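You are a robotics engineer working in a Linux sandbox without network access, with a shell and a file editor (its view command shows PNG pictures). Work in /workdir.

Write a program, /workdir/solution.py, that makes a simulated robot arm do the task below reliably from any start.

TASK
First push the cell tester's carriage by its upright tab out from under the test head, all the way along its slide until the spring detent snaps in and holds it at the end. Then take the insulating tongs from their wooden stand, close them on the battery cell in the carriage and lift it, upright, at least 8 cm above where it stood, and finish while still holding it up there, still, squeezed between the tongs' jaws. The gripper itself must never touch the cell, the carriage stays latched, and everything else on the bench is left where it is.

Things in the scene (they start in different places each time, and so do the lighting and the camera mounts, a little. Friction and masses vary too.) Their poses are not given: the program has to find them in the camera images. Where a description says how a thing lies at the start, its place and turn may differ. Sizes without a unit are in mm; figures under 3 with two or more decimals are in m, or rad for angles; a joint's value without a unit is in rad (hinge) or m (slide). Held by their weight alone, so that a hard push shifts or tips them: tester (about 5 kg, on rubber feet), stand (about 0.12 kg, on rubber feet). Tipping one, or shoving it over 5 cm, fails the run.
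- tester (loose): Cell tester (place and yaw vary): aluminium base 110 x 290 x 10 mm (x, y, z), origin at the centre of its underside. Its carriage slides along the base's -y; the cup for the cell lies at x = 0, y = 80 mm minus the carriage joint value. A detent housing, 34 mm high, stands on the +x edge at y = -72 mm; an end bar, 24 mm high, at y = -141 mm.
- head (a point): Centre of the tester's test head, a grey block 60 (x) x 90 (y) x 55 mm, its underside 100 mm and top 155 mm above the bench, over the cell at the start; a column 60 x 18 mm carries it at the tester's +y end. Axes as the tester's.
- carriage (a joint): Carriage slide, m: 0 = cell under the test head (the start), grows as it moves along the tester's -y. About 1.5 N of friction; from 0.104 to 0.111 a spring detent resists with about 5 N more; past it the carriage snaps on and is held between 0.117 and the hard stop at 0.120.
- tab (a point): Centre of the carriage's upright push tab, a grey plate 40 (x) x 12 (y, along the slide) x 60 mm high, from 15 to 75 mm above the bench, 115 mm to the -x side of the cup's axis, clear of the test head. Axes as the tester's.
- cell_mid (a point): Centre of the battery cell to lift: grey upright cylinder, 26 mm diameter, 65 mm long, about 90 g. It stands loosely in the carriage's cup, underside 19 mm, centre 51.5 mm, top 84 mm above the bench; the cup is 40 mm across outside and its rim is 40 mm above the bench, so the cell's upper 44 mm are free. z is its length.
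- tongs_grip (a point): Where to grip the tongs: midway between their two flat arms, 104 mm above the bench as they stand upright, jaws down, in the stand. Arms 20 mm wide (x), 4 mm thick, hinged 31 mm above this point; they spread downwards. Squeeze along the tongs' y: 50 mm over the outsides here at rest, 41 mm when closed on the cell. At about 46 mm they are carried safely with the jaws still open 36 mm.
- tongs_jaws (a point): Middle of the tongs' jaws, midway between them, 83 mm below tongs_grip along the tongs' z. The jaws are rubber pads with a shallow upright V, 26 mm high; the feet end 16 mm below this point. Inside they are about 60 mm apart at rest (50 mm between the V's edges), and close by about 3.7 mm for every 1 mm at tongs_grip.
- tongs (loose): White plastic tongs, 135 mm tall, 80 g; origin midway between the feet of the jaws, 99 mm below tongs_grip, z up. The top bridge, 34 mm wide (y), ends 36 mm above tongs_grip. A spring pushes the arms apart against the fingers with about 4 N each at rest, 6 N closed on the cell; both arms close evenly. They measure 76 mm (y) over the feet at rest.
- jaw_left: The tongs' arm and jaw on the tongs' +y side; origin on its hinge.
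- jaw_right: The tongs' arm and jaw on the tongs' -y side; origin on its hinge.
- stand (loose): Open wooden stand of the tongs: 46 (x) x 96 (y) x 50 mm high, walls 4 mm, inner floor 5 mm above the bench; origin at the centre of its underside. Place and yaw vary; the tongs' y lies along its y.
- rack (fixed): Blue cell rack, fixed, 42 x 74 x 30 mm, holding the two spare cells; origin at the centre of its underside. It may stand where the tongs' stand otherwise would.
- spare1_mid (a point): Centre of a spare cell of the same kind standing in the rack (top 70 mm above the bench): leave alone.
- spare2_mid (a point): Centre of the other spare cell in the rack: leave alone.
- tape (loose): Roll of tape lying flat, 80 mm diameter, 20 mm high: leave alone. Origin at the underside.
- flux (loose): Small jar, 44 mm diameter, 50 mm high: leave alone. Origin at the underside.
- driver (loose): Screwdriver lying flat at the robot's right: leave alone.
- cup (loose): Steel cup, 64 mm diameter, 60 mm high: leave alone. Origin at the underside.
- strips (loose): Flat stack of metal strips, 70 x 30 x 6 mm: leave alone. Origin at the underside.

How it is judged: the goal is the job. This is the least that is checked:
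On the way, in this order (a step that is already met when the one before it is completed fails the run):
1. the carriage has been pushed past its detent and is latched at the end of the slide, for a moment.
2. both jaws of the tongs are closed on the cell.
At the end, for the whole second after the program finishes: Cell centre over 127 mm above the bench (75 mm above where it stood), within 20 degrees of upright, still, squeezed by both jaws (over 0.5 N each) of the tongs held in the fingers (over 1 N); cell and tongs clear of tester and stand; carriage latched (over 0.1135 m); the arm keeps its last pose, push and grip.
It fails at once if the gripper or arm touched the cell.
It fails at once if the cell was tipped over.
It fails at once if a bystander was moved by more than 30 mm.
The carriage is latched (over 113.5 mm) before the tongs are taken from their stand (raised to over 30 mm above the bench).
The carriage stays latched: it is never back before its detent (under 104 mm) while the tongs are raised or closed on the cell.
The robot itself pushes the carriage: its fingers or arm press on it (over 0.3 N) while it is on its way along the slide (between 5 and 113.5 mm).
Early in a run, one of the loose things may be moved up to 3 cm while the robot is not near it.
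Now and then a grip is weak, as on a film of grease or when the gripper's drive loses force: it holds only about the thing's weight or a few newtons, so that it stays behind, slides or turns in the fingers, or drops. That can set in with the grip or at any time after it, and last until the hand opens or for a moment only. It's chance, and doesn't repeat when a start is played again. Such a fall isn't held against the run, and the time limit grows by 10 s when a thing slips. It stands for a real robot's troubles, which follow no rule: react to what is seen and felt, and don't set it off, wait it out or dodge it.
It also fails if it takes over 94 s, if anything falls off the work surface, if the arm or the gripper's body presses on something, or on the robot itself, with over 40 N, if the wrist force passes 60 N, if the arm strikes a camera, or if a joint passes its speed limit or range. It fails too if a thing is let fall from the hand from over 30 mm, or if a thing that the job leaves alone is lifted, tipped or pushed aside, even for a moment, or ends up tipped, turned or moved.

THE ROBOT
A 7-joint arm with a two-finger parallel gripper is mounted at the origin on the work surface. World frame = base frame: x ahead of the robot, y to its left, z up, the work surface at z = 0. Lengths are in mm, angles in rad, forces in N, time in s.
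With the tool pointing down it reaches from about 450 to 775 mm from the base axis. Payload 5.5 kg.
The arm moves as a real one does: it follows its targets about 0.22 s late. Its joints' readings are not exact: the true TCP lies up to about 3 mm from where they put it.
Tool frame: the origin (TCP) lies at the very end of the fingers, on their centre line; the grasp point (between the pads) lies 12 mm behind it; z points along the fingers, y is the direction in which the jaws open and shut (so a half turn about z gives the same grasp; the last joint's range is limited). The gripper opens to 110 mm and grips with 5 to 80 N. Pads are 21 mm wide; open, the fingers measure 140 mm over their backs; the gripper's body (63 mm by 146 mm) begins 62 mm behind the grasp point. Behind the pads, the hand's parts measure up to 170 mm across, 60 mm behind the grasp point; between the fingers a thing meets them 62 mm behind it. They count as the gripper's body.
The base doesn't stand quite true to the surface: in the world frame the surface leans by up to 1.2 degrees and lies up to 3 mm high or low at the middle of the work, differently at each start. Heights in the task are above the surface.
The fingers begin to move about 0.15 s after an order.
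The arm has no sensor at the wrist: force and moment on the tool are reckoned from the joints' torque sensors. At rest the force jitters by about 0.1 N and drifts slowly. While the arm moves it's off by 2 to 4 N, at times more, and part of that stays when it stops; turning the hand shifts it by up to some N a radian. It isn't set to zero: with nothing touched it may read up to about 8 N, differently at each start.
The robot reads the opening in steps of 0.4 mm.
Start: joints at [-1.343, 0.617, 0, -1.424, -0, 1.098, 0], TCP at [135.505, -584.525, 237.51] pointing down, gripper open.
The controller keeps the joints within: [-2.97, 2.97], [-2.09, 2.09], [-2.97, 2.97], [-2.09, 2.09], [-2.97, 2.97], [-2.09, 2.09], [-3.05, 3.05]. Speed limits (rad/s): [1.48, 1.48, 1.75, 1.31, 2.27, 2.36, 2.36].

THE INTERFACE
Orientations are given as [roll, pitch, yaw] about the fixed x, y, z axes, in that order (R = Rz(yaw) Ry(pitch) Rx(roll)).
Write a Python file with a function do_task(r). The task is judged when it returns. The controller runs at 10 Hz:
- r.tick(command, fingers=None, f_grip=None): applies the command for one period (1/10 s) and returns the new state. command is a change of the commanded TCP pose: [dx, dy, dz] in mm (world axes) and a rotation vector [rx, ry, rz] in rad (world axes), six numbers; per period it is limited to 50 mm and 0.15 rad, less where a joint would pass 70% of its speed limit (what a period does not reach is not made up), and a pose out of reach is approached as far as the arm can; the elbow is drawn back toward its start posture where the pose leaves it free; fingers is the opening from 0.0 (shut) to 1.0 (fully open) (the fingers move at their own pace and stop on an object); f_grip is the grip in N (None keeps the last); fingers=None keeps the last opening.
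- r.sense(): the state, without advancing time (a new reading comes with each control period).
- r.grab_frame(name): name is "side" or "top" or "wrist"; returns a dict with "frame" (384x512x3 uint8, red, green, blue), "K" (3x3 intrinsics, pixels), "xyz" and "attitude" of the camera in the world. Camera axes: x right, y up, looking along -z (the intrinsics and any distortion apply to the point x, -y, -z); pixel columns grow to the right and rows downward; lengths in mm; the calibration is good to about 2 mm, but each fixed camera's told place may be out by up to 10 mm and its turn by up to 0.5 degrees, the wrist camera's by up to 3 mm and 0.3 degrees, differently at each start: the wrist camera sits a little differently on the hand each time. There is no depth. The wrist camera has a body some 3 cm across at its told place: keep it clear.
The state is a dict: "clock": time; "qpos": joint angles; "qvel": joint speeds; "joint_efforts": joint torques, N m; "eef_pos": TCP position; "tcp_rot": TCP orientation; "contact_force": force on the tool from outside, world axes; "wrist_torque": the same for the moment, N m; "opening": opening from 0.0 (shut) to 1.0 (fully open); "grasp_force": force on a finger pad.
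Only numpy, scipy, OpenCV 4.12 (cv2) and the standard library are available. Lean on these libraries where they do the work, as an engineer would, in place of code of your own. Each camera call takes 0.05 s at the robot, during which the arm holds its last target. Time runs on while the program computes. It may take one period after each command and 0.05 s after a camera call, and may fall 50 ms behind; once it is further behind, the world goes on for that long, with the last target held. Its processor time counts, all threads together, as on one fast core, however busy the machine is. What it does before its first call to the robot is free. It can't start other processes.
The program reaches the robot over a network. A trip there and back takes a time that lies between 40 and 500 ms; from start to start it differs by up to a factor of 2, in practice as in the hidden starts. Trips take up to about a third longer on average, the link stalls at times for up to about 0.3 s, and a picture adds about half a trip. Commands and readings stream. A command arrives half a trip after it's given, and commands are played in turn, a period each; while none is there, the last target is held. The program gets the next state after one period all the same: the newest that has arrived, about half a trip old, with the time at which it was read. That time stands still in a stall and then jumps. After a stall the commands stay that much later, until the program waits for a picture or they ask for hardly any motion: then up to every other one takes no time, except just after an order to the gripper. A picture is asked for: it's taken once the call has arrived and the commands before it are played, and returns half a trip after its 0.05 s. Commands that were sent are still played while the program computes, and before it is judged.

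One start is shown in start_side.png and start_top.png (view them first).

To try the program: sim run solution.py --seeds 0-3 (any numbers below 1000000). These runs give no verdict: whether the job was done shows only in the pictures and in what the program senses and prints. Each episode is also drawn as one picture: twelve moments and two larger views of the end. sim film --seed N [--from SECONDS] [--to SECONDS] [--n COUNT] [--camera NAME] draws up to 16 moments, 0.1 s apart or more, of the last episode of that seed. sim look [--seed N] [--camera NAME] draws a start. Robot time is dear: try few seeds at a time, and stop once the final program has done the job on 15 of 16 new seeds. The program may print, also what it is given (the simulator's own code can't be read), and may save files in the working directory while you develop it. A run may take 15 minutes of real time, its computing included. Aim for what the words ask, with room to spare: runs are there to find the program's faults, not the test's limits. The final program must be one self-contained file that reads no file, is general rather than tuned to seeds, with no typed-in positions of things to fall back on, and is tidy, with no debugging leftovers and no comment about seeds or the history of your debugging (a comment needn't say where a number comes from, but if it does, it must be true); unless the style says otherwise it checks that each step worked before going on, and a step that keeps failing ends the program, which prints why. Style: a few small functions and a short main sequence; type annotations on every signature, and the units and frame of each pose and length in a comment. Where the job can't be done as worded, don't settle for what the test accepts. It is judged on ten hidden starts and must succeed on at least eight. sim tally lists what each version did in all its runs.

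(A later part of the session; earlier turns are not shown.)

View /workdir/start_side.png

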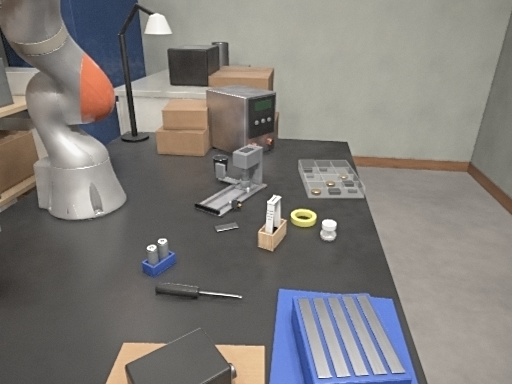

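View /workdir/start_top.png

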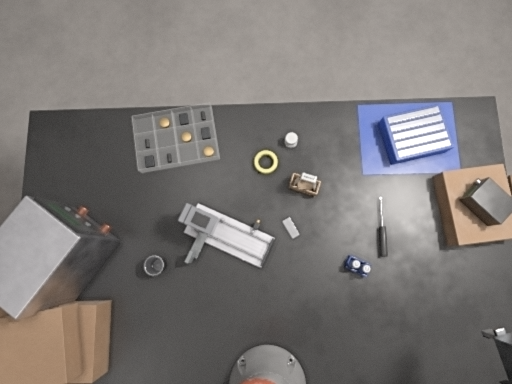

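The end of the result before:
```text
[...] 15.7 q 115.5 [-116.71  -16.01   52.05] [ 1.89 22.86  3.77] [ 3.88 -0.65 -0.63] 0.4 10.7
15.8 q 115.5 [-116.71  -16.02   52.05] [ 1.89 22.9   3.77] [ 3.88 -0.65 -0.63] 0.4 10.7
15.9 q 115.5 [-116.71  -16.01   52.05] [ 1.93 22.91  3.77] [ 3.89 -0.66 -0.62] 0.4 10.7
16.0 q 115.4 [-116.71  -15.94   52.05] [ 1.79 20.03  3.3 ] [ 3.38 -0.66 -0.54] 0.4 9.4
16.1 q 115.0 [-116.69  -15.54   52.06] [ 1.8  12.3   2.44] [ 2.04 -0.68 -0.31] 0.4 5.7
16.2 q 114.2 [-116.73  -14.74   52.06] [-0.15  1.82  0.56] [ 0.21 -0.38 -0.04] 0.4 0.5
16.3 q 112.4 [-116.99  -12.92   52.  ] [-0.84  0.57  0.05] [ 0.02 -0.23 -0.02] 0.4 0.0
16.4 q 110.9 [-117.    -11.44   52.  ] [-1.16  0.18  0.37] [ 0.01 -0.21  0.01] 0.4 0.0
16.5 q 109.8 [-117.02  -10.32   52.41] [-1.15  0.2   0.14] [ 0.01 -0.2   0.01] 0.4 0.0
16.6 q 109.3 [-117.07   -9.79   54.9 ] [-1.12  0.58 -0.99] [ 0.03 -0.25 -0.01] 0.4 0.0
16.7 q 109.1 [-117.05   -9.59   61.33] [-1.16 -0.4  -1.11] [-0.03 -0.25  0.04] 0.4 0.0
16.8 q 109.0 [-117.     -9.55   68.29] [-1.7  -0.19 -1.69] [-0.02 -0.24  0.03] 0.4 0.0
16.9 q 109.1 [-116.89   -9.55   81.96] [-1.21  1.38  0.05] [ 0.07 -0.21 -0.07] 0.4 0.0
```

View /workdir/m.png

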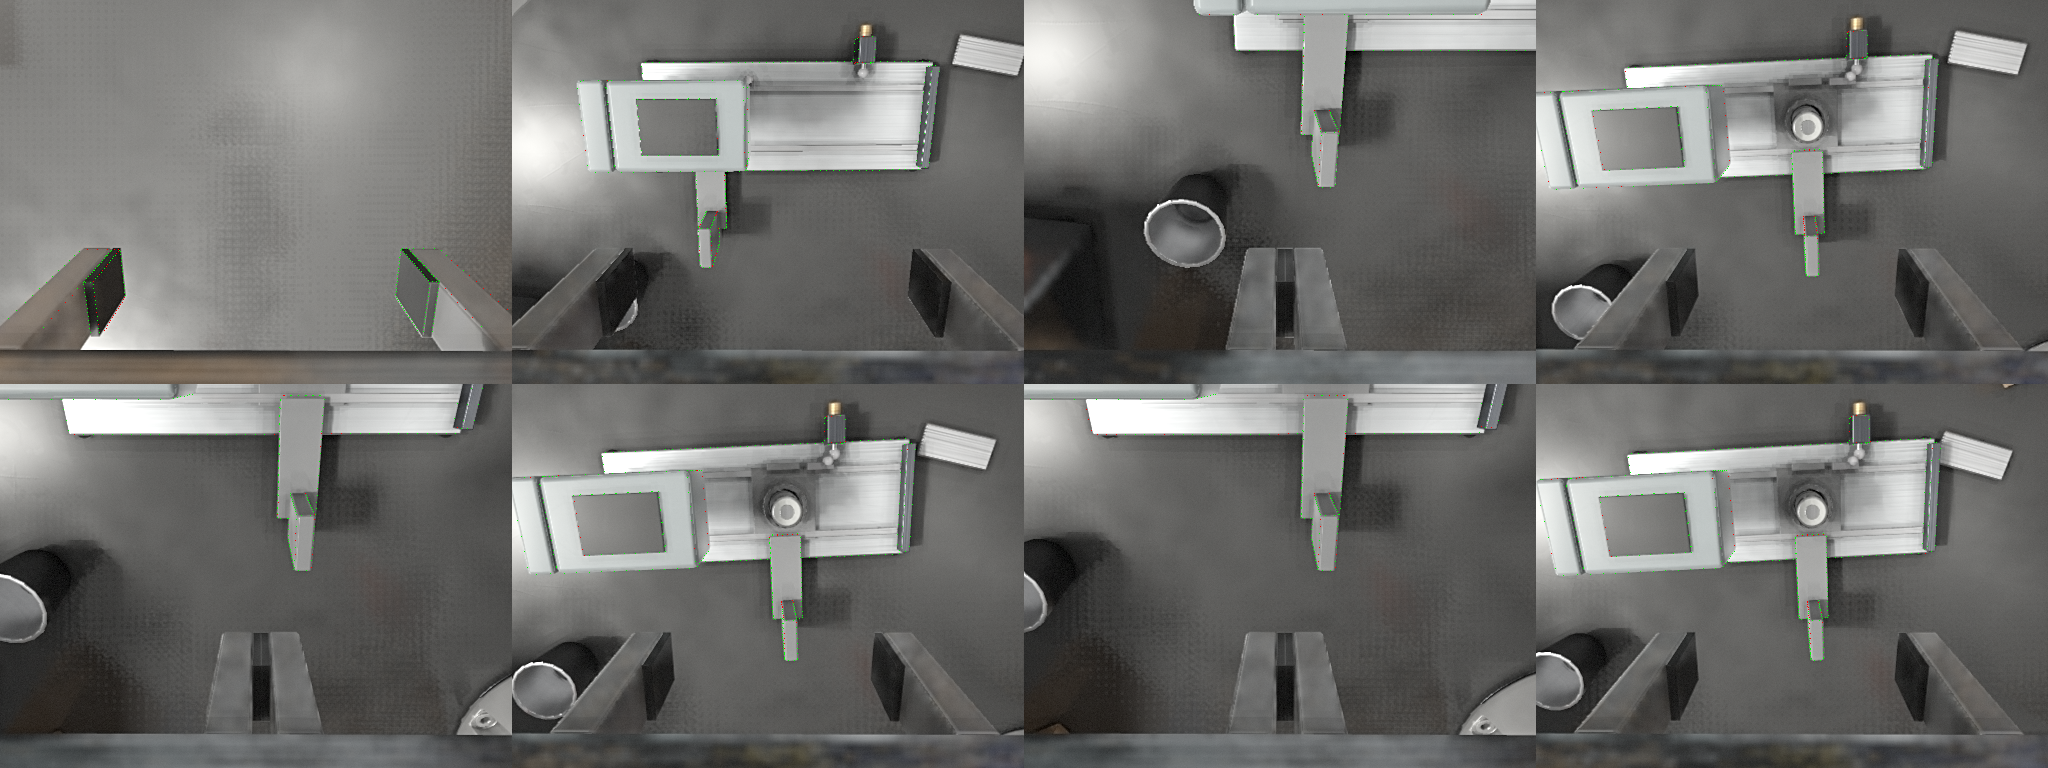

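```bash
cd /workdir; cat > exA.txt <<'E'

def do_task(r):
    global _r, GRIP
    _r=_R(r); _r.f=open('data/exp.pkl','wb'); r=_r
    arm=Arm(r); top=take_view(r,'top'); tester=spot_tester(top); calibrate_camera(arm)
    arm.travel(hand_at(tester.pose, (-50, 10, 270)), 280); tester=see_tester(arm,tester,45,2)
    at=lambda y,z=52: hand_at(tester.pose,(-117,y,z),PUSH_LEAN)
    def pr():
        s=arm.state;T=tester.pose;p=carry(np.linalg.inv(T),s['eef_pos']); print('%.1f q %.1f'%(s['clock'],80-p[1]),np.round(p,1),np.round(T[:3,:3].T@s['contact_force'],1),np.round(T[:3,:3].T@s['wrist_torque'],2),'%.1f %.1f'%(s['opening']*110,s['grasp_force']))
    arm.set_fingers(32.); arm.move(at(80,190),200); tester=see_tester(arm,tester,10,2)
    arm.move(at(80),120); arm.move(at(80-100-10),60); arm.move(at(80-100),60); pr()
    GRIP=80; arm.set_fingers(0,1.0); arm.wait(lambda:False,1.0); pr(); F0=arm.state['contact_force']
    for q in np.arange(100,119.1,.6):
        arm.step(at(80-q)); pr()
        if np.linalg.norm(arm.state['contact_force']-F0)>40: break
    for i in range(6): arm.step(arm.target); pr()
    GRIP=25; arm.set_fingers(32.,.3); arm.wait(lambda:False,.6); arm.glide(raised(arm.target,130),150,99)
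    arm.move(hand_at(tester.pose, (-40, -20, TRAVEL_Z)), 200); tester.joint=112; see_tester(arm,tester,15,12)
E
cat solution.py hook.txt exA.txt > exA.py; sim run exA.py --seeds 2-3
```

```text
seed 2: ran (25.96 s, 0.97 s of it while the program computed)
  peaks (forces smoothed over 0.04 s; joint_speed as a share of its limit): {'wrist_N': 18.29, 'joint_speed': 0.34}
  printed:
      1.2 finger  d [ 2.   0.2 -0.6] [-0.  0.  0.] j 109.8 m 0.81 @ [ 135.2 -582.5  238.1] o 109.8 F 0.0 cpu 0.13
      6.2 tester  d [-10.6  -7.9  -1.5] [0.6 0.7 0.1] j -0.4 m 0.90 @ [496.3 137.8  -1.5] o 109.8 F 0.0 cpu 0.11
      8.4 tester  d [ 0.4 -0.4  1.7] [ 0.3 -0.1 -0.2] j -0.3 m 0.86 @ [4.965e+02 1.372e+02 2.000e-01] o 32.0 F 0.0 cpu 0.14
    14.6 q 100.4 [-117.   -20.4   52. ] [ 0.1  0.5 -3.9] [-0.33 -0.23 -0.01] 32.0 0.0
    16.6 q 100.0 [-117.  -20.   52.] [ 0.2  0.9 -4.4] [-0.24 -0.26  0.17] 11.5 80.0
    16.7 q 100.0 [-117.  -20.   52.] [ 0.3  0.9 -4.5] [-0.24 -0.27  0.17] 11.5 80.0
    16.8 q 100.0 [-117.  -20.   52.] [ 0.4  0.9 -4.5] [-0.24 -0.26  0.17] 11.5 80.0
    16.8 q 100.0 [-117.  -20.   52.] [ 0.4  0.9 -4.5] [-0.24 -0.26  0.17] 11.5 80.0
    17.0 q 100.0 [-117.  -20.   52.] [ 0.4  0.9 -4.5] [-0.24 -0.26  0.17] 11.5 80.0
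    17.1 q 100.0 [-117.  -20.   52.] [ 0.4  1.  -4.7] [-0.22 -0.26  0.18] 11.5 80.0
    17.2 q 100.1 [-116.9  -20.1   52. ] [ 0.7  2.1 -5.2] [-0.06 -0.35  0.16] 11.5 80.0
    17.3 q 100.5 [-116.9  -20.5   52. ] [ 0.8  2.  -5.3] [-0.06 -0.38  0.15] 11.5 80.0
    17.4 q 101.0 [-116.9  -21.    52. ] [ 0.8  1.9 -5.5] [-0.07 -0.38  0.13] 11.5 80.0
    17.5 q 101.6 [-116.9  -21.6   52. ] [ 1.   2.1 -5.8] [-0.09 -0.38  0.13] 11.5 80.0
    17.6 q 102.1 [-116.9  -22.1   52. ] [ 1.3  2.  -5.7] [-0.09 -0.38  0.11] 11.5 80.0
    17.7 q 102.8 [-116.9  -22.8   52. ] [ 1.2  2.1 -5.7] [-0.09 -0.39  0.13] 11.5 80.0
    17.8 q 103.2 [-116.9  -23.2   52. ] [ 0.9  2.1 -5.6] [-0.08 -0.41  0.15] 11.5 80.0
    17.9 q 103.9 [-116.9  -23.9   52. ] [ 0.6  3.2 -5.9] [ 0.14 -0.36  0.12] 11.5 80.0
    18.0 q 104.3 [-116.9  -24.3   52. ] [ 0.3  6.1 -6.7] [ 0.63 -0.23  0.01] 11.5 80.0
    18.1 q 104.7 [-116.9  -24.7   52. ] [-0.4  9.4 -7.4] [ 1.23 -0.15 -0.09] 11.5 80.0
    18.2 q 105.0 [-116.9  -25.    52.1] [-1.2 14.6 -8.7] [ 2.09  0.01 -0.25] 11.5 80.0
    18.3 q 105.6 [-116.9  -25.6   52.1] [-1.3 14.3 -8.8] [ 2.01 -0.03 -0.22] 11.5 80.0
    18.4 q 106.1 [-116.8  -26.1   52.1] [-2.1 17.1 -9.4] [ 2.53  0.07 -0.29] 11.5 80.0
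    18.5 q 106.8 [-116.9  -26.8   52.1] [-0.9 12.5 -9.2] [ 1.65 -0.15 -0.16] 11.5 80.0
    18.6 q 107.5 [-116.9  -27.5   52.1] [-1.3 12.7 -8.4] [ 1.71 -0.1  -0.14] 11.5 80.0
    18.7 q 108.3 [-116.9  -28.3   52. ] [-0.1  6.3 -6.8] [ 0.55 -0.29  0.04] 11.5 80.0
    18.8 q 109.3 [-116.9  -29.3   52. ] [ 0.5  4.5 -6.1] [ 0.19 -0.49  0.15] 11.5 80.0
    18.9 q 109.9 [-116.9  -29.9   52. ] [ 0.8  3.9 -6.1] [ 0.09 -0.48  0.16] 11.5 80.0
    19.0 q 110.1 [-116.9  -30.1   52. ] [ 0.5  3.8 -6.3] [ 0.01 -0.54  0.19] 11.5 80.0
    19.0 q 110.1 [-116.9  -30.1   52. ] [ 0.5  3.8 -6.3] [ 0.01 -0.54  0.19] 11.5 80.0
    19.2 q 111.8 [-116.9  -31.8   52. ] [ 0.9  1.7 -6. ] [-0.34 -0.62  0.26] 11.5 80.0
    19.3 q 112.4 [-116.9  -32.4   52. ] [ 1.   1.4 -5.6] [-0.43 -0.63  0.27] 11.5 80.0
    19.4 q 113.1 [-116.9  -33.1   52. ] [ 0.9  0.9 -4.9] [-0.52 -0.55  0.26] 11.5 80.0
    19.5 q 113.7 [-116.9  -33.7   52. ] [ 1.5  0.2 -5.3] [-0.68 -0.69  0.29] 11.5 80.0
    19.6 q 114.3 [-116.9  -34.3   52. ] [ 1.3 -0.8 -5.4] [-0.73 -0.74  0.34] 11.5 80.0
    19.7 q 115.0 [-116.9  -35.    52. ] [ 1.2 -1.3 -4.6] [-0.76 -0.63  0.32] 11.5 80.0
    19.8 q 115.6 [-116.9  -35.6   52. ] [ 1.3 -1.  -4.6] [-0.78 -0.67  0.32] 11.5 80.0
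    19.9 q 116.2 [-116.9  -36.2   52. ] [ 1.5  0.8 -5.4] [-0.48 -0.62  0.26] 11.5 80.0
    20.0 q 116.6 [-116.9  -36.6   52. ] [ 1.2  2.7 -6.3] [-0.19 -0.6   0.22] 11.5 80.0
    20.1 q 117.1 [-116.8  -37.1   52. ] [ 1.2  2.7 -6.7] [-0.15 -0.61  0.22] 11.5 80.0
    20.2 q 117.7 [-116.8  -37.7   52. ] [ 1.   2.6 -7.1] [-0.18 -0.63  0.24] 11.5 80.0
    20.3 q 118.1 [-116.8  -38.1   52. ] [ 1.1  2.4 -6.9] [-0.17 -0.62  0.23] 11.5 80.0
    20.4 q 118.3 [-116.8  -38.3   52. ] [ 1.2  2.4 -7. ] [-0.17 -0.63  0.21] 11.5 80.0
     24.5 tester  d [-0.2  1.  -1.4] [-0.2  0.1  0.1] j 119.3 m 0.86 @ [496.9 138.2  -1.2] o 32.0 F 0.0 cpu 0.12
seed 3: ran (25.12 s, 1.02 s of it while the program computed)
  peaks (forces smoothed over 0.04 s; joint_speed as a share of its limit): {'wrist_N': 21.19, 'joint_speed': 0.31}
  printed:
      1.0 finger  d [-0.4  0.5 -2.2] [-0.  0.  0.] j 109.8 m 0.82 @ [ 136.1 -584.8  239.7] o 109.8 F 0.0 cpu 0.20
      5.8 tester  d [-0.1  8.7 -3.3] [ 0.3 -1.  -0.6] j -0.1 m 0.87 @ [610.2  66.8  -3.3] o 109.8 F 0.0 cpu 0.16
      7.9 tester  d [-0.  -1.   0.1] [ 0.1  0.  -0.1] j 0.0 m 0.93 @ [610.4  65.8  -3.1] o 32.0 F 0.0 cpu 0.14
    13.8 q 100.3 [-117.   -20.3   52. ] [ 0.1  0.6 -0.1] [ 0.02 -0.27 -0.02] 32.0 0.0
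    15.8 q 99.9 [-117.   -19.9   52. ] [ 0.   1.3 -0.1] [ 0.12 -0.26  0.06] 11.5 80.0
    15.9 q 99.9 [-117.   -19.9   52. ] [-0.1  1.4  0.1] [ 0.12 -0.26  0.06] 11.5 80.0
    16.0 q 100.0 [-117.  -20.   52.] [-0.1  1.4  0. ] [ 0.12 -0.26  0.06] 11.5 80.0
    16.1 q 99.9 [-117.   -19.9   52. ] [-0.2  1.3 -0.1] [ 0.12 -0.27  0.06] 11.5 80.0
    16.2 q 100.0 [-117.  -20.   52.] [ 0.   1.4 -0. ] [ 0.15 -0.27  0.05] 11.5 80.0
    16.3 q 100.1 [-117.   -20.1   52. ] [0.  2.2 0.1] [ 0.27 -0.25  0.02] 11.5 80.0
    16.4 q 100.4 [-117.   -20.4   52. ] [-0.4  2.1  0.3] [ 0.27 -0.22  0.02] 11.5 80.0
    16.5 q 101.0 [-117.  -21.   52.] [-0.6  2.3  0.2] [ 0.27 -0.2   0.02] 11.5 80.0
    16.6 q 101.6 [-117.   -21.6   52. ] [-0.7  2.6  0.3] [ 0.28 -0.21  0.  ] 11.5 80.0
    16.7 q 102.2 [-117.   -22.2   52. ] [-1.   2.3  0.2] [ 0.27 -0.2   0.03] 11.5 80.0
    16.8 q 102.6 [-117.   -22.6   52. ] [-1.3  2.4  0.1] [ 0.27 -0.19  0.02] 11.5 80.0
    16.9 q 103.3 [-117.   -23.3   52. ] [-1.2  2.9  0.3] [ 0.29 -0.19  0.01] 11.5 80.0
    17.0 q 103.9 [-117.   -23.9   52. ] [-0.9  2.7  0.5] [ 0.3  -0.19 -0.01] 11.5 80.0
    17.1 q 104.5 [-117.   -24.5   52. ] [-0.7  3.   0.9] [ 0.3  -0.21 -0.02] 11.5 80.0
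    17.2 q 105.2 [-117.   -25.2   52. ] [-0.4  3.   1. ] [ 0.32 -0.21 -0.03] 11.5 80.0
    17.3 q 105.7 [-117.   -25.7   52. ] [-0.3  4.1  1.2] [ 0.51 -0.2  -0.06] 11.5 80.0
    17.4 q 106.2 [-117.   -26.2   52. ] [-0.6  7.4  1.8] [ 1.07 -0.19 -0.19] 11.5 80.0
    17.5 q 106.6 [-117.   -26.6   52. ] [-0.6  9.9  2. ] [ 1.52 -0.18 -0.27] 11.5 80.0
    17.6 q 106.9 [-117.   -26.9   52. ] [-0.4 13.5  2.5] [ 2.19 -0.19 -0.39] 11.5 80.0
    17.7 q 107.3 [-117.   -27.3   52. ] [-0.4 18.5  3. ] [ 3.   -0.19 -0.56] 11.5 80.0
    17.8 q 107.6 [-117.   -27.6   52. ] [-0.1 22.8  3.6] [ 3.8  -0.2  -0.73] 11.5 80.0
    17.9 q 108.2 [-117.   -28.2   52. ] [-0.1 16.7  3.5] [ 2.73 -0.16 -0.54] 11.5 80.0
    18.0 q 109.1 [-117.   -29.1   52. ] [-0.8 11.2  3.4] [ 1.65 -0.08 -0.33] 11.5 80.0
    18.1 q 110.0 [-117.  -30.   52.] [-0.4  8.2  2.9] [ 1.29 -0.15 -0.22] 11.5 80.0
    18.2 q 110.6 [-117.   -30.6   52. ] [0.3 7.5 2.8] [ 1.14 -0.21 -0.17] 11.5 80.0
    18.3 q 111.6 [-117.   -31.6   52. ] [0.2 2.9 3.2] [ 0.45 -0.13 -0.01] 11.5 80.0
    18.4 q 112.3 [-117.   -32.3   52. ] [0.4 2.  2.8] [ 0.33 -0.2   0.02] 11.5 80.0
    18.5 q 113.0 [-117.  -33.   52.] [1.  0.5 1.9] [ 0.12 -0.24  0.08] 11.5 80.0
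    18.6 q 113.7 [-117.   -33.7   52. ] [0.7 0.4 2.3] [ 0.04 -0.25  0.08] 11.5 80.0
    18.7 q 114.3 [-117.   -34.3   52. ] [ 1.  -0.3  1.7] [-0.13 -0.3   0.09] 11.5 80.0
    18.8 q 114.9 [-117.   -34.9   52. ] [ 1.5 -0.8  1.6] [-0.19 -0.33  0.11] 11.5 80.0
    18.9 q 115.6 [-117.   -35.6   52. ] [ 0.7 -1.1  2.5] [-0.27 -0.2   0.12] 11.5 80.0
    19.0 q 116.2 [-117.   -36.2   52. ] [ 0.9 -2.   1.8] [-0.41 -0.3   0.16] 11.5 80.0
    19.1 q 116.8 [-117.   -36.8   52.1] [ 0.8 -1.9  1.8] [-0.45 -0.29  0.16] 11.5 80.0
    19.2 q 117.4 [-116.9  -37.4   52.1] [ 0.6 -2.4  1.9] [-0.48 -0.28  0.18] 11.5 80.0
    19.3 q 118.0 [-116.9  -38.    52.1] [ 0.7 -0.7  2.6] [-0.15 -0.27  0.13] 11.5 80.0
    19.4 q 118.3 [-116.9  -38.3   52.1] [0.5 0.4 3. ] [ 0.06 -0.25  0.1 ] 11.5 80.0
    19.5 q 118.4 [-116.9  -38.4   52.1] [0.5 1.  2.8] [ 0.16 -0.25  0.08] 11.5 80.0
    19.6 q 118.5 [-116.9  -38.5   52.1] [0.4 1.1 3. ] [ 0.17 -0.25  0.07] 11.5 80.0
     23.7 tester  d [ 0.5  1.2 -0.2] [-0.1 -0.1  0.1] j 117.6 m 0.79 @ [610.7  67.1  -3.3] o 32.0 F 0.0 cpu 0.12
seed 2 drawn, picture: /workdir/pics/film_7_2.png
seed 3 drawn, picture: /workdir/pics/film_7_3.png
2 run
```

```bash
cd /workdir; cat > exA.txt <<'E'

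def do_task(r):
    global _r, GRIP
    _r=_R(r); _r.f=open('data/exp.pkl','wb'); r=_r
    arm=Arm(r); top=take_view(r,'top'); tester=spot_tester(top); calibrate_camera(arm)
    arm.travel(hand_at(tester.pose, (-50, 10, 270)), 280); tester=see_tester(arm,tester,45,2)
    at=lambda y,z=52: hand_at(tester.pose,(-117,y,z),PUSH_LEAN)
    arm.set_fingers(32.); arm.move(at(80,190),200); tester=see_tester(arm,tester,10,2)
    arm.glide(at(80),120); arm.glide(at(80-100-10),80); arm.move(at(80-100),60)
    T=tester.pose; F0=arm.state['contact_force']
    def run(tag,a,b,v,z=52):
        L=[]
        for q in [*np.linspace(a,b,int(abs(b-a)/v*10)+2)[1:],*[b]*6]:
            arm.step(at(80-q,z)); s=arm.state; F=T[:3,:3].T@(s['contact_force']-F0)
            L.append('%.1f:%.0f'%(80-carry(np.linalg.inv(T),s['eef_pos'])[1],F[1]))
            if np.linalg.norm(F)>46: break
        print(tag,v,' '.join(L),np.round(F,0),np.round(T[:3,:3].T@s['wrist_torque'],2),'%.1f'%arm.opening)
    GRIP=80; arm.set_fingers(0,.6); arm.wait(lambda:False,.6)
    for v in (20,3,60):
        run('clamp',102,117,v); run('back',117,102,10)
    for v in (3,10):
        arm.set_fingers(17.5,.2); arm.wait(lambda:False,.4); run('free',104,120,v); arm.glide(at(80-117),20,99); arm.set_fingers(0,.3); arm.wait(lambda:False,.6); run('back',117,102,10)
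    run('clamp',102,128,8)
    GRIP=25; arm.set_fingers(32.,.3); arm.wait(lambda:False,.6); arm.glide(raised(arm.target,130),150,99)
    arm.move(hand_at(tester.pose, (-40, -20, TRAVEL_Z)), 200); tester.joint=112; see_tester(arm,tester,25,12)
E
cat solution.py hook.txt exA.txt > exA.py; sim run exA.py --seeds 2-3
```

```text
seed 2: ran (54.6 s, 0.84 s of it while the program computed)
  peaks (forces smoothed over 0.04 s; joint_speed as a share of its limit): {'wrist_N': 23.32, 'joint_speed': 0.34}
  printed:
      1.1 finger  d [ 2.   0.2 -0.6] [0. 0. 0.] j 109.8 m 0.81 @ [ 135.2 -582.5  238.1] o 109.8 F 0.0 cpu 0.10
      6.1 tester  d [-10.6  -7.9  -1.4] [0.6 0.7 0.1] j -0.4 m 0.90 @ [496.4 137.8  -1.4] o 109.8 F 0.0 cpu 0.18
      8.3 tester  d [ 0.5 -0.4  2.1] [ 0.3 -0.2 -0.2] j -0.4 m 0.86 @ [496.6 137.1   0.7] o 32.0 F 0.0 cpu 0.15
    clamp 20 99.9:1 99.9:1 99.9:1 100.6:2 102.7:2 104.4:8 105.7:17 107.3:19 109.2:11 112.2:4 113.8:2 115.5:0 116.6:-2 116.9:-3 [ 4. -3. -2.] [-0.99 -1.35  0.76] 11.5
    back 10 117.1:-2 117.1:-3 117.1:-3 117.1:-6 116.7:-8 115.9:-7 115.1:-5 114.1:-4 113.0:-3 112.0:-1 111.0:-1 109.9:0 109.0:2 107.9:2 107.0:3 106.1:2 106.1:2 104.4:-2 103.5:-1 102.7:-2 102.3:-1 102.1:-2 [ 1. -2. -2.] [-0.62 -0.75  0.63] 11.5
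    clamp 3 102.1:-1 102.1:-2 102.1:-2 102.1:-1 102.1:1 102.3:2 102.6:2 102.9:2 103.2:2 103.4:2 103.7:2 104.0:2 104.3:2 104.6:3 104.9:3 105.1:3 105.1:3 105.7:5 105.9:6 106.0:7 106.1:9 106.3:10 106.5:10 106.8:12 107.0:13 107.1:16 107.2:17 107.5:20 107.7:19 108.0:19 108.3:20 108.6:19 108.8:20 109.1:20 109.4:20 109.7:20 110.0:21 110.3:20 110.6:20 110.8:21 111.2:21 111.5:21 111.7:21 112.1:21 112.3:20 112.6:20 112.9:20 113.2:21 113.5:21 113.8:21 114.1:20 114.4:20 114.7:20 114.9:20 115.3:20 115.5:20 115.6:20 [ 0. 20. -9.] [ 3.06 -0.62  0.72] 11.5
    back 10 115.7:20 115.7:20 115.7:20 115.6:18 115.4:13 114.9:6 114.5:0 113.6:-1 112.8:-1 111.9:-1 110.9:-1 110.0:-1 109.1:-1 108.3:-1 107.3:-1 106.4:-2 105.3:-2 104.4:-2 103.5:-2 103.0:-2 102.4:-2 102.2:-2 [ 1. -2. -0.] [-0.6  -0.45  1.39] 11.5
    clamp 60 102.1:-2 102.1:-2 102.2:1 104.0:2 107.1:2 110.5:2 114.2:9 115.1:18 115.4:20 [ 2. 20. -8.] [ 3.11 -0.59  0.64] 11.5
    back 10 115.5:22 115.6:22 115.6:22 115.5:18 115.1:11 114.8:6 114.2:-0 113.4:-2 112.5:-2 111.7:-2 111.0:-2 109.8:-2 108.8:-3 108.0:-3 107.0:-2 106.0:-2 105.3:-2 104.3:-2 103.4:-1 102.6:-1 102.3:-2 102.2:-1 [ 1. -1.  0.] [-0.57 -0.46  1.42] 11.5
    free 3 102.0:0 102.0:-0 102.0:-0 102.3:0 103.3:-0 104.0:0 104.6:-0 104.9:1 105.2:1 105.5:1 105.8:1 106.1:1 106.4:1 106.7:2 107.0:1 107.2:1 107.4:1 107.4:1 108.2:1 108.4:1 108.5:1 108.7:1 108.9:1 109.2:2 109.5:2 109.8:2 110.0:2 110.4:2 110.7:2 111.0:2 111.3:2 111.6:2 111.8:2 112.2:2 112.4:2 112.7:2 113.0:2 113.3:2 113.6:2 113.9:2 114.2:2 114.5:2 114.8:2 115.1:2 115.4:2 115.7:2 116.0:2 116.3:3 116.4:3 116.7:5 116.9:7 117.1:7 117.3:9 117.5:12 117.6:13 117.8:16 118.0:18 118.3:17 118.6:16 118.8:17 [-2. 17. -6.] [ 2.73 -0.36 -0.48] 17.9
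    back 10 116.8:3 116.8:3 116.8:2 116.7:-1 115.9:2 115.1:2 114.4:-1 113.7:-1 112.5:-1 111.7:-0 110.8:-1 109.8:-1 109.8:-1 108.0:-1 107.0:-1 106.4:-1 105.7:-1 104.9:-1 104.1:-2 103.2:-2 102.6:-2 102.3:-2 [-3. -2.  3.] [-0.56  0.24  1.01] 11.9
    free 10 102.0:0 102.0:0 102.0:0 102.9:-0 104.4:-0 105.4:2 106.4:2 107.5:2 108.3:2 109.4:1 110.2:2 111.1:2 112.1:2 113.0:2 113.9:2 114.7:2 115.5:2 116.6:3 117.5:4 118.1:9 118.6:14 118.9:12 119.2:11 [-1. 11. -4.] [ 1.54 -0.39 -0.29] 17.5
    back 10 116.4:10 116.4:10 116.4:10 116.4:8 116.1:3 115.5:1 114.7:-0 114.0:-1 113.0:-1 112.9:-1 111.2:-1 110.2:-1 109.3:-1 108.5:-1 107.7:-1 106.8:-2 105.8:-2 104.9:-1 103.9:-1 103.1:-1 102.5:-2 102.3:-1 [-5. -1.  3.] [-0.57  0.35  1.05] 11.9
    clamp 8 102.2:-1 102.2:-1 102.2:-1 102.2:-1 102.3:2 102.9:1 103.6:2 104.4:2 105.1:2 105.9:2 106.6:2 107.4:2 108.3:3 109.1:3 109.8:3 110.6:3 111.3:3 112.1:3 112.9:2 113.8:2 114.5:2 115.0:6 115.5:10 116.2:14 116.8:18 117.7:13 118.7:8 119.6:8 120.7:4 121.4:3 122.3:2 123.1:1 124.0:0 124.8:-0 125.7:-1 126.4:-1 127.1:2 127.5:2 127.6:3 [ 5.  3. -3.] [-0.16 -1.27  0.89] 11.9
     53.1 tester  d [-0.7 -6.9 -2.2] [-0.3  0.2  1.6] j 117.6 m 0.89 @ [492.6 131.6  -1.6] o 32.0 F 0.0 cpu 0.13
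seed 3: ran (54.05 s, 0.9 s of it while the program computed)
  peaks (forces smoothed over 0.04 s; joint_speed as a share of its limit): {'wrist_N': 21.54, 'joint_speed': 0.31}
  printed:
      0.9 finger  d [-0.4  0.5 -2.2] [-0.  0.  0.] j 109.8 m 0.85 @ [ 136.1 -584.8  239.7] o 109.8 F 0.0 cpu 0.12
      5.6 tester  d [-0.1  8.8 -3.2] [ 0.3 -1.  -0.6] j 0.0 m 0.84 @ [610.2  66.8  -3.2] o 109.8 F 0.0 cpu 0.14
      7.8 tester  d [-0.  -1.2 -0.1] [ 0.1  0.1 -0.1] j -0.1 m 0.92 @ [610.5  65.7  -3.3] o 32.0 F 0.0 cpu 0.13
    clamp 20 99.9:1 99.9:1 99.9:1 100.7:2 102.7:2 104.9:2 106.4:11 107.5:20 109.5:8 112.2:3 114.2:1 115.9:-1 116.7:-2 117.0:-2 [-0. -2.  1.] [-0.59 -0.31  0.15] 11.5
    back 10 117.2:-3 117.2:-3 117.3:-3 117.2:-5 116.8:-8 116.0:-7 115.0:-6 114.1:-5 112.9:-4 112.0:-3 111.1:-2 109.9:-1 108.8:-0 107.9:0 107.0:1 106.0:-0 105.3:-3 104.4:-3 103.4:-2 102.6:-2 102.4:-2 102.2:-2 [-1. -2.  1.] [-0.3  -0.23  0.18] 11.5
    clamp 3 102.1:-2 102.1:-2 102.1:-2 102.1:-1 102.3:1 102.4:1 102.7:1 103.0:1 103.3:2 103.5:2 103.9:2 104.1:1 104.4:1 104.7:1 105.0:1 105.3:0 105.6:1 105.8:3 106.0:4 106.2:6 106.4:8 106.5:9 106.8:9 107.0:11 107.2:13 107.3:15 107.5:17 107.6:19 107.9:14 108.7:11 109.1:12 109.3:13 109.8:7 110.2:6 110.5:8 110.7:9 111.2:4 111.6:4 111.8:6 112.3:1 112.7:1 113.0:1 113.3:1 113.6:0 114.0:-0 114.2:-1 114.6:-1 114.9:-2 115.2:-2 115.6:-2 115.9:-2 116.2:-2 116.5:-3 116.8:-3 117.0:-3 117.2:-4 117.2:-4 [ 0. -4.  4.] [-0.67 -0.16  0.22] 11.5
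    back 10 117.3:-4 117.3:-4 117.3:-4 117.1:-7 116.8:-9 116.0:-7 115.0:-6 114.2:-6 113.0:-4 111.9:-2 111.0:-1 109.9:-0 108.9:1 107.9:2 107.0:2 106.0:1 105.2:-1 104.4:-1 103.5:-1 102.7:-1 102.3:-1 102.2:-1 [ 0. -1.  1.] [-0.25 -0.28  0.14] 11.5
    clamp 60 102.1:-1 102.1:-1 102.1:-1 102.8:3 106.3:10 108.7:20 113.6:3 115.6:3 116.6:0 [1. 0. 2.] [ 0.04 -0.42  0.28] 11.5
    back 10 116.8:-1 117.1:-3 117.2:-3 117.1:-6 116.7:-8 115.9:-7 114.9:-5 113.9:-4 112.9:-3 111.9:-2 110.9:-1 109.9:-1 108.9:1 107.9:1 107.0:1 106.1:-3 105.4:-3 104.4:-2 103.6:-3 102.8:-3 102.3:-3 102.2:-3 [ 0. -3. -0.] [-0.39 -0.39  0.46] 11.5
    free 3 102.0:-2 102.0:-2 102.0:-2 102.5:-2 103.5:-2 104.2:-1 104.7:-1 105.0:1 105.2:1 105.5:1 105.8:1 106.0:1 106.4:1 106.7:1 107.0:1 107.4:1 107.6:1 107.9:1 108.2:1 108.5:1 108.8:1 109.1:2 109.4:3 109.5:4 109.7:6 109.9:7 110.1:7 110.3:9 110.6:11 110.7:13 110.9:15 111.0:17 111.2:19 111.3:21 112.0:13 112.5:12 112.8:13 113.2:7 113.8:6 114.1:8 114.2:9 114.7:2 115.3:2 115.6:2 115.9:1 116.2:1 116.6:1 116.9:1 117.2:-0 117.5:0 117.8:0 118.1:0 118.4:0 118.7:0 119.0:1 119.3:0 119.6:1 119.8:1 119.9:1 120.0:1 [1. 1. 1.] [ 0.06 -0.27 -0.05] 17.5
    back 10 117.3:-5 117.3:-5 117.3:-5 117.2:-7 116.9:-12 116.5:-17 115.7:-17 114.7:-14 113.3:-8 112.5:-6 111.1:-2 110.0:-1 109.0:0 108.1:1 106.9:1 105.9:2 105.2:-2 104.4:-3 103.4:-2 102.7:-2 102.3:-2 102.2:-2 [-1. -2.  1.] [-0.3   0.07 -0.06] 11.5
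    free 10 102.0:-0 102.0:-0 102.0:-0 102.6:0 104.0:-0 105.2:2 106.2:2 107.2:2 108.2:4 108.8:8 109.4:15 109.9:22 110.7:19 111.6:20 112.5:20 113.5:20 114.5:20 115.2:20 116.3:20 117.3:20 118.0:20 118.4:21 118.5:21 [ 2. 21.  4.] [ 3.76 -0.53 -0.63] 17.9
    back 10 116.7:3 116.7:3 116.7:3 116.6:-0 116.2:-1 115.2:1 114.4:0 113.6:-2 112.8:-2 111.8:-2 110.9:-2 110.0:-2 108.9:-2 108.2:-2 107.1:-2 106.2:-2 105.4:-2 104.3:-1 103.4:-2 102.7:-1 102.3:-2 102.2:-2 [-3. -2.  2.] [-0.31  0.17  1.01] 11.9
    clamp 8 102.1:-1 102.1:-1 102.1:-1 102.2:1 102.5:2 103.1:1 103.9:2 104.7:2 105.3:3 106.3:3 107.0:3 107.8:3 108.5:3 109.4:2 110.2:2 110.9:2 111.8:2 112.6:2 113.3:2 114.0:3 114.6:7 115.0:12 115.6:13 116.2:19 117.2:13 118.1:7 119.5:2 120.4:2 121.2:1 122.1:0 122.9:-1 123.8:-1 124.6:-2 125.4:-2 126.2:-1 126.7:1 127.4:2 127.7:2 127.8:2 [6. 2. 0.] [ 0.29 -1.31  0.86] 11.9
     52.6 tester  d [ 0.2 -3.9 -0.2] [-0.1 -0.1  1.8] j 118.6 m 0.82 @ [611.6  62.   -3.5] o 32.0 F 0.0 cpu 0.19
seed 2 drawn, picture: /workdir/pics/film_9_2.png
seed 3 drawn, picture: /workdir/pics/film_9_3.png
2 run
```

```bash
cd /workdir; cat > exA.txt <<'E'

def do_task(r):
    global _r, GRIP
    _r=_R(r); _r.f=open('data/exp.pkl','wb'); r=_r
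    arm=Arm(r); top=take_view(r,'top'); tester=spot_tester(top); calibrate_camera(arm)
    arm.travel(hand_at(tester.pose, (-50, 10, 270)), 280); tester=see_tester(arm,tester,45,2)
    at=lambda y,z=56: hand_at(tester.pose,(-109,y,z),.08)
    arm.set_fingers(32.); arm.move(at(80,190),200); tester=see_tester(arm,tester,10,2)
    arm.glide(at(80),120); arm.glide(at(80-100-10),80); arm.move(at(80-100),60)
    T=tester.pose; F0=arm.state['contact_force']; z=56
    def run(tag,a,b,v):
        L=[]
        for q in [*np.linspace(a,b,int(abs(b-a)/v*10)+2)[1:],*[b]*6]:
            arm.step(at(80-q,z)); s=arm.state; F=T[:3,:3].T@(s['contact_force']-F0)
            if tag!='back': L.append('%.1f:%.0f/%.0f'%(80-carry(np.linalg.inv(T),s['eef_pos'])[1],F[1],F[2]))
            if np.linalg.norm(F)>50: break
        print(tag,v,' '.join(L[3:]),np.round(F,0),np.round(T[:3,:3].T@s['wrist_torque'],2),'%.1f'%arm.opening)
    GRIP=80; arm.set_fingers(0,.6); arm.wait(lambda:False,.6)
    for i in range(10):
        z-=.4; arm.step(at(-20,z)); arm.wait(lambda:False,.6); F=T[:3,:3].T@(arm.state['contact_force']-F0); print(round(z,1),np.round(F,1),np.round(carry(np.linalg.inv(T),arm.state['eef_pos']),2))
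        if F[2]>18: break
    for v in (10,10,20,20,10,40):
        run('clamp',102,117,v); run('back',117,102,20)
    run('clamp',102,128,8)
    GRIP=25; arm.set_fingers(32.,.3); arm.wait(lambda:False,.6); arm.glide(raised(arm.target,130),150,99)
    arm.move(hand_at(tester.pose, (-40, -20, TRAVEL_Z)), 200); tester.joint=112; see_tester(arm,tester,25,12)
E
cat solution.py hook.txt exA.txt > exA.py; sim run exA.py --seeds 2-3
```

```text
seed 2: ran (43.39 s, 1.09 s of it while the program computed)
  peaks (forces smoothed over 0.04 s; joint_speed as a share of its limit): {'wrist_N': 33.57, 'joint_speed': 0.34}
  printed:
      1.2 finger  d [ 2.   0.2 -0.6] [-0.  0.  0.] j 109.8 m 0.81 @ [ 135.2 -582.5  238.1] o 109.8 F 0.0 cpu 0.12
      6.3 tester  d [-10.6  -7.9  -1.5] [0.6 0.7 0.1] j -0.5 m 0.90 @ [496.4 137.8  -1.5] o 109.8 F 0.0 cpu 0.14
      8.3 tester  d [ 0.7 -0.5  2. ] [ 0.3 -0.1 -0.2] j -0.4 m 0.72 @ [4.967e+02 1.370e+02 4.000e-01] o 32.0 F 0.0 cpu 0.16
    55.6 [-2.1 -0.2 10.6] [-109.02  -19.87   55.77]
    55.2 [-4.9 -1.5 22.2] [-109.09  -19.82   55.52]
    clamp 10 100.2:2/21 101.6:2/21 102.8:2/21 103.7:3/21 104.5:8/20 105.1:16/17 105.6:23/15 106.7:12/17 108.3:9/19 109.4:4/20 110.6:3/22 111.5:2/21 112.5:0/21 112.5:0/21 114.5:-1/22 115.4:-1/22 116.2:-0/22 116.5:1/20 116.6:1/20 [-5.  1. 20.] [-0.21  0.69  0.04] 11.5
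    back 20  [-7. -1. 23.] [-0.62  0.98  0.13] 11.5
    clamp 10 101.9:2/22 102.2:3/21 102.6:3/21 103.2:3/21 103.9:4/20 104.6:9/18 105.1:16/16 105.6:22/13 106.6:13/14 107.8:9/17 109.4:3/18 110.5:3/20 111.3:2/20 112.4:1/20 113.4:-0/20 114.3:-1/21 115.4:-1/21 116.2:-0/21 116.4:1/20 [-5.  1. 20.] [-0.34  0.64  0.08] 11.5
    back 20  [-5. -1. 22.] [-0.59  0.99  0.  ] 11.5
    clamp 20 102.0:2/21 103.1:2/21 104.3:7/20 105.4:19/16 106.9:14/16 109.6:3/20 111.4:3/21 113.7:-0/22 115.3:-1/23 116.3:0/22 116.5:1/22 [-6.  1. 22.] [-0.11  0.74  0.1 ] 11.5
    back 20  [-5. -2. 22.] [-0.56  0.88  0.  ] 11.5
    clamp 20 102.4:1/21 103.8:2/21 104.8:12/17 105.6:18/15 108.1:6/19 110.5:3/20 112.3:1/21 114.4:-0/21 115.8:-2/22 116.4:-0/21 116.5:0/20 [-5.  0. 20.] [-0.17  0.82 -0.  ] 11.5
    back 20  [-6. -2. 23.] [-0.56  0.99  0.05] 11.5
    clamp 10 101.9:0/22 102.5:2/21 103.3:2/21 103.9:3/21 104.6:8/19 105.1:15/17 105.6:22/14 106.7:12/16 108.2:8/19 109.2:4/20 110.4:2/20 111.4:1/21 112.3:0/22 113.4:-1/22 114.5:-2/22 115.4:-2/23 116.2:-2/23 116.5:-0/22 116.6:0/21 [-5.  0. 21.] [-0.08  0.74  0.06] 11.5
    back 20  [-5. -1. 21.] [-0.66  0.89  0.03] 11.5
    clamp 40 103.1:2/20 105.1:17/16 107.8:14/15 111.4:5/19 115.1:-2/21 116.0:-1/22 116.4:0/21 [-6.  0. 21.] [-0.22  0.72  0.12] 11.5
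    back 20  [-6. -2. 22.] [-0.56  1.    0.06] 11.5
    clamp 8 101.9:-1/22 102.0:1/20 102.8:1/20 103.5:1/20 104.1:4/19 104.6:8/17 105.0:11/17 105.6:16/15 106.1:15/14 107.1:13/16 108.4:7/17 109.1:5/18 110.0:7/18 111.0:2/20 111.9:1/21 112.9:-0/20 113.8:-0/21 114.4:-1/21 115.3:-1/22 116.2:1/21 116.8:2/20 117.5:2/20 118.2:2/20 119.0:2/20 119.5:11/18 119.7:20/14 119.9:28/12 120.6:27/10 121.2:27/9 122.1:28/8 122.8:29/7 123.5:28/6 124.3:28/7 124.3:28/7 125.5:29/6 125.7:29/6 [ 2. 29.  6.] [ 4.63 -0.3   0.74] 11.5
     41.9 tester  d [-0.3 -2.9 -1.8] [-0.3  0.1  1.1] j 120.1 m 0.88 @ [495.  134.7  -1.4] o 32.0 F 0.0 cpu 0.14
seed 3: ran (42.38 s, 1.32 s of it while the program computed)
  peaks (forces smoothed over 0.04 s; joint_speed as a share of its limit): {'wrist_N': 49.65, 'joint_speed': 0.31}
  printed:
      1.3 finger  d [-0.4  0.5 -2.2] [0. 0. 0.] j 109.8 m 0.82 @ [ 136.1 -584.8  239.7] o 109.8 F 0.0 cpu 0.15
      5.9 tester  d [-0.1  8.8 -3.2] [ 0.3 -1.  -0.6] j -0.0 m 0.86 @ [610.2  66.8  -3.2] o 109.8 F 0.0 cpu 0.19
      8.0 tester  d [-0.6 -1.3 -3.5] [ 0.8  0.5 -0.2] j -0.5 m 0.80 @ [610.   65.5  -6.8] o 32.0 F 0.0 cpu 0.11
    55.6 [-3.   2.   9.6] [-108.99  -19.99   55.8 ]
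    55.2 [-6.4  2.3 19.5] [-109.03  -20.03   55.57]
    clamp 10 100.6:3/21 102.1:2/21 103.2:2/21 104.5:2/22 105.2:6/23 105.7:10/24 106.4:18/25 107.0:17/26 108.5:8/26 109.8:4/25 111.0:3/26 111.9:2/27 112.9:1/27 114.0:0/26 115.1:-1/27 115.8:-1/27 116.8:-2/27 117.1:-0/27 117.2:0/28 [-9.  0. 28.] [-0.87  1.55  0.17] 11.5
    back 20  [-5. -3. 22.] [-1.2   1.13  0.28] 11.5
    clamp 10 102.4:-1/23 102.9:0/23 103.6:1/23 104.5:1/24 105.3:5/25 105.9:11/26 106.3:16/26 107.2:16/26 108.4:9/26 109.9:3/25 110.9:3/27 112.0:2/27 113.0:1/26 114.0:0/28 114.9:-0/28 116.0:-1/27 116.6:-1/27 117.1:-1/27 117.2:-0/28 [-8. -0. 28.] [-0.95  1.53  0.18] 11.5
    back 20  [-6. -2. 22.] [-1.09  1.18  0.2 ] 11.5
    clamp 20 102.6:2/23 103.6:2/23 105.1:5/24 106.2:18/26 107.6:15/27 110.6:3/26 112.6:2/27 114.4:2/28 116.1:-1/27 116.8:-3/27 117.1:-1/27 [-6. -1. 27.] [-0.98  1.42  0.18] 11.5
    back 20  [-6. -1. 21.] [-1.06  1.17  0.2 ] 11.5
    clamp 20 102.6:3/22 103.5:3/23 105.1:6/23 106.2:18/24 107.8:15/27 110.1:4/26 112.1:3/27 114.3:2/26 116.1:-1/27 117.0:-1/26 117.1:-0/27 [-7. -0. 27.] [-0.99  1.45  0.16] 11.5
    back 20  [-7. -2. 20.] [-1.13  1.17  0.25] 11.5
    clamp 10 102.4:0/21 102.8:1/21 103.6:1/21 104.4:1/22 105.2:4/22 105.9:11/23 106.4:19/24 107.2:17/25 108.4:11/25 109.9:3/24 110.9:3/25 111.9:3/25 112.9:1/25 114.0:0/27 114.9:-0/27 116.0:-1/27 116.5:-2/28 117.1:-0/28 117.2:0/28 [-7.  0. 28.] [-0.91  1.46  0.16] 11.5
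    back 20  [-6. -1. 22.] [-1.07  1.18  0.2 ] 11.5
    clamp 40 102.8:2/23 105.1:5/24 106.9:23/26 111.6:7/27 114.7:3/27 116.2:2/27 116.9:-0/27 [-8. -0. 27.] [-1.02  1.52  0.17] 11.5
    back 20  [-6. -1. 21.] [-1.07  1.14  0.2 ] 11.5
    clamp 8 102.4:1/21 102.7:2/21 103.4:2/22 104.1:3/22 104.9:4/22 105.4:7/22 105.9:13/24 106.4:14/24 107.0:19/25 108.0:14/25 108.9:8/25 110.2:4/25 111.0:4/26 111.9:2/25 112.8:2/26 113.7:0/26 114.5:-1/27 115.4:-1/28 116.1:-1/28 117.0:-1/27 117.5:2/28 118.4:2/28 119.0:2/28 119.9:3/29 120.5:10/30 120.6:17/31 120.9:25/32 121.1:33/33 121.3:38/34 [-7. 38. 34.] [ 6.02  1.28 -0.35] 11.5
     40.9 tester  d [ 1.2 -0.7  3.6] [-0.7 -0.5  1. ] j 120.2 m 0.82 @ [611.4  65.   -3.1] o 32.0 F 0.0 cpu 0.16
seed 2 drawn, picture: /workdir/pics/film_11_2.png
seed 3 drawn, picture: /workdir/pics/film_11_3.png
2 run
```

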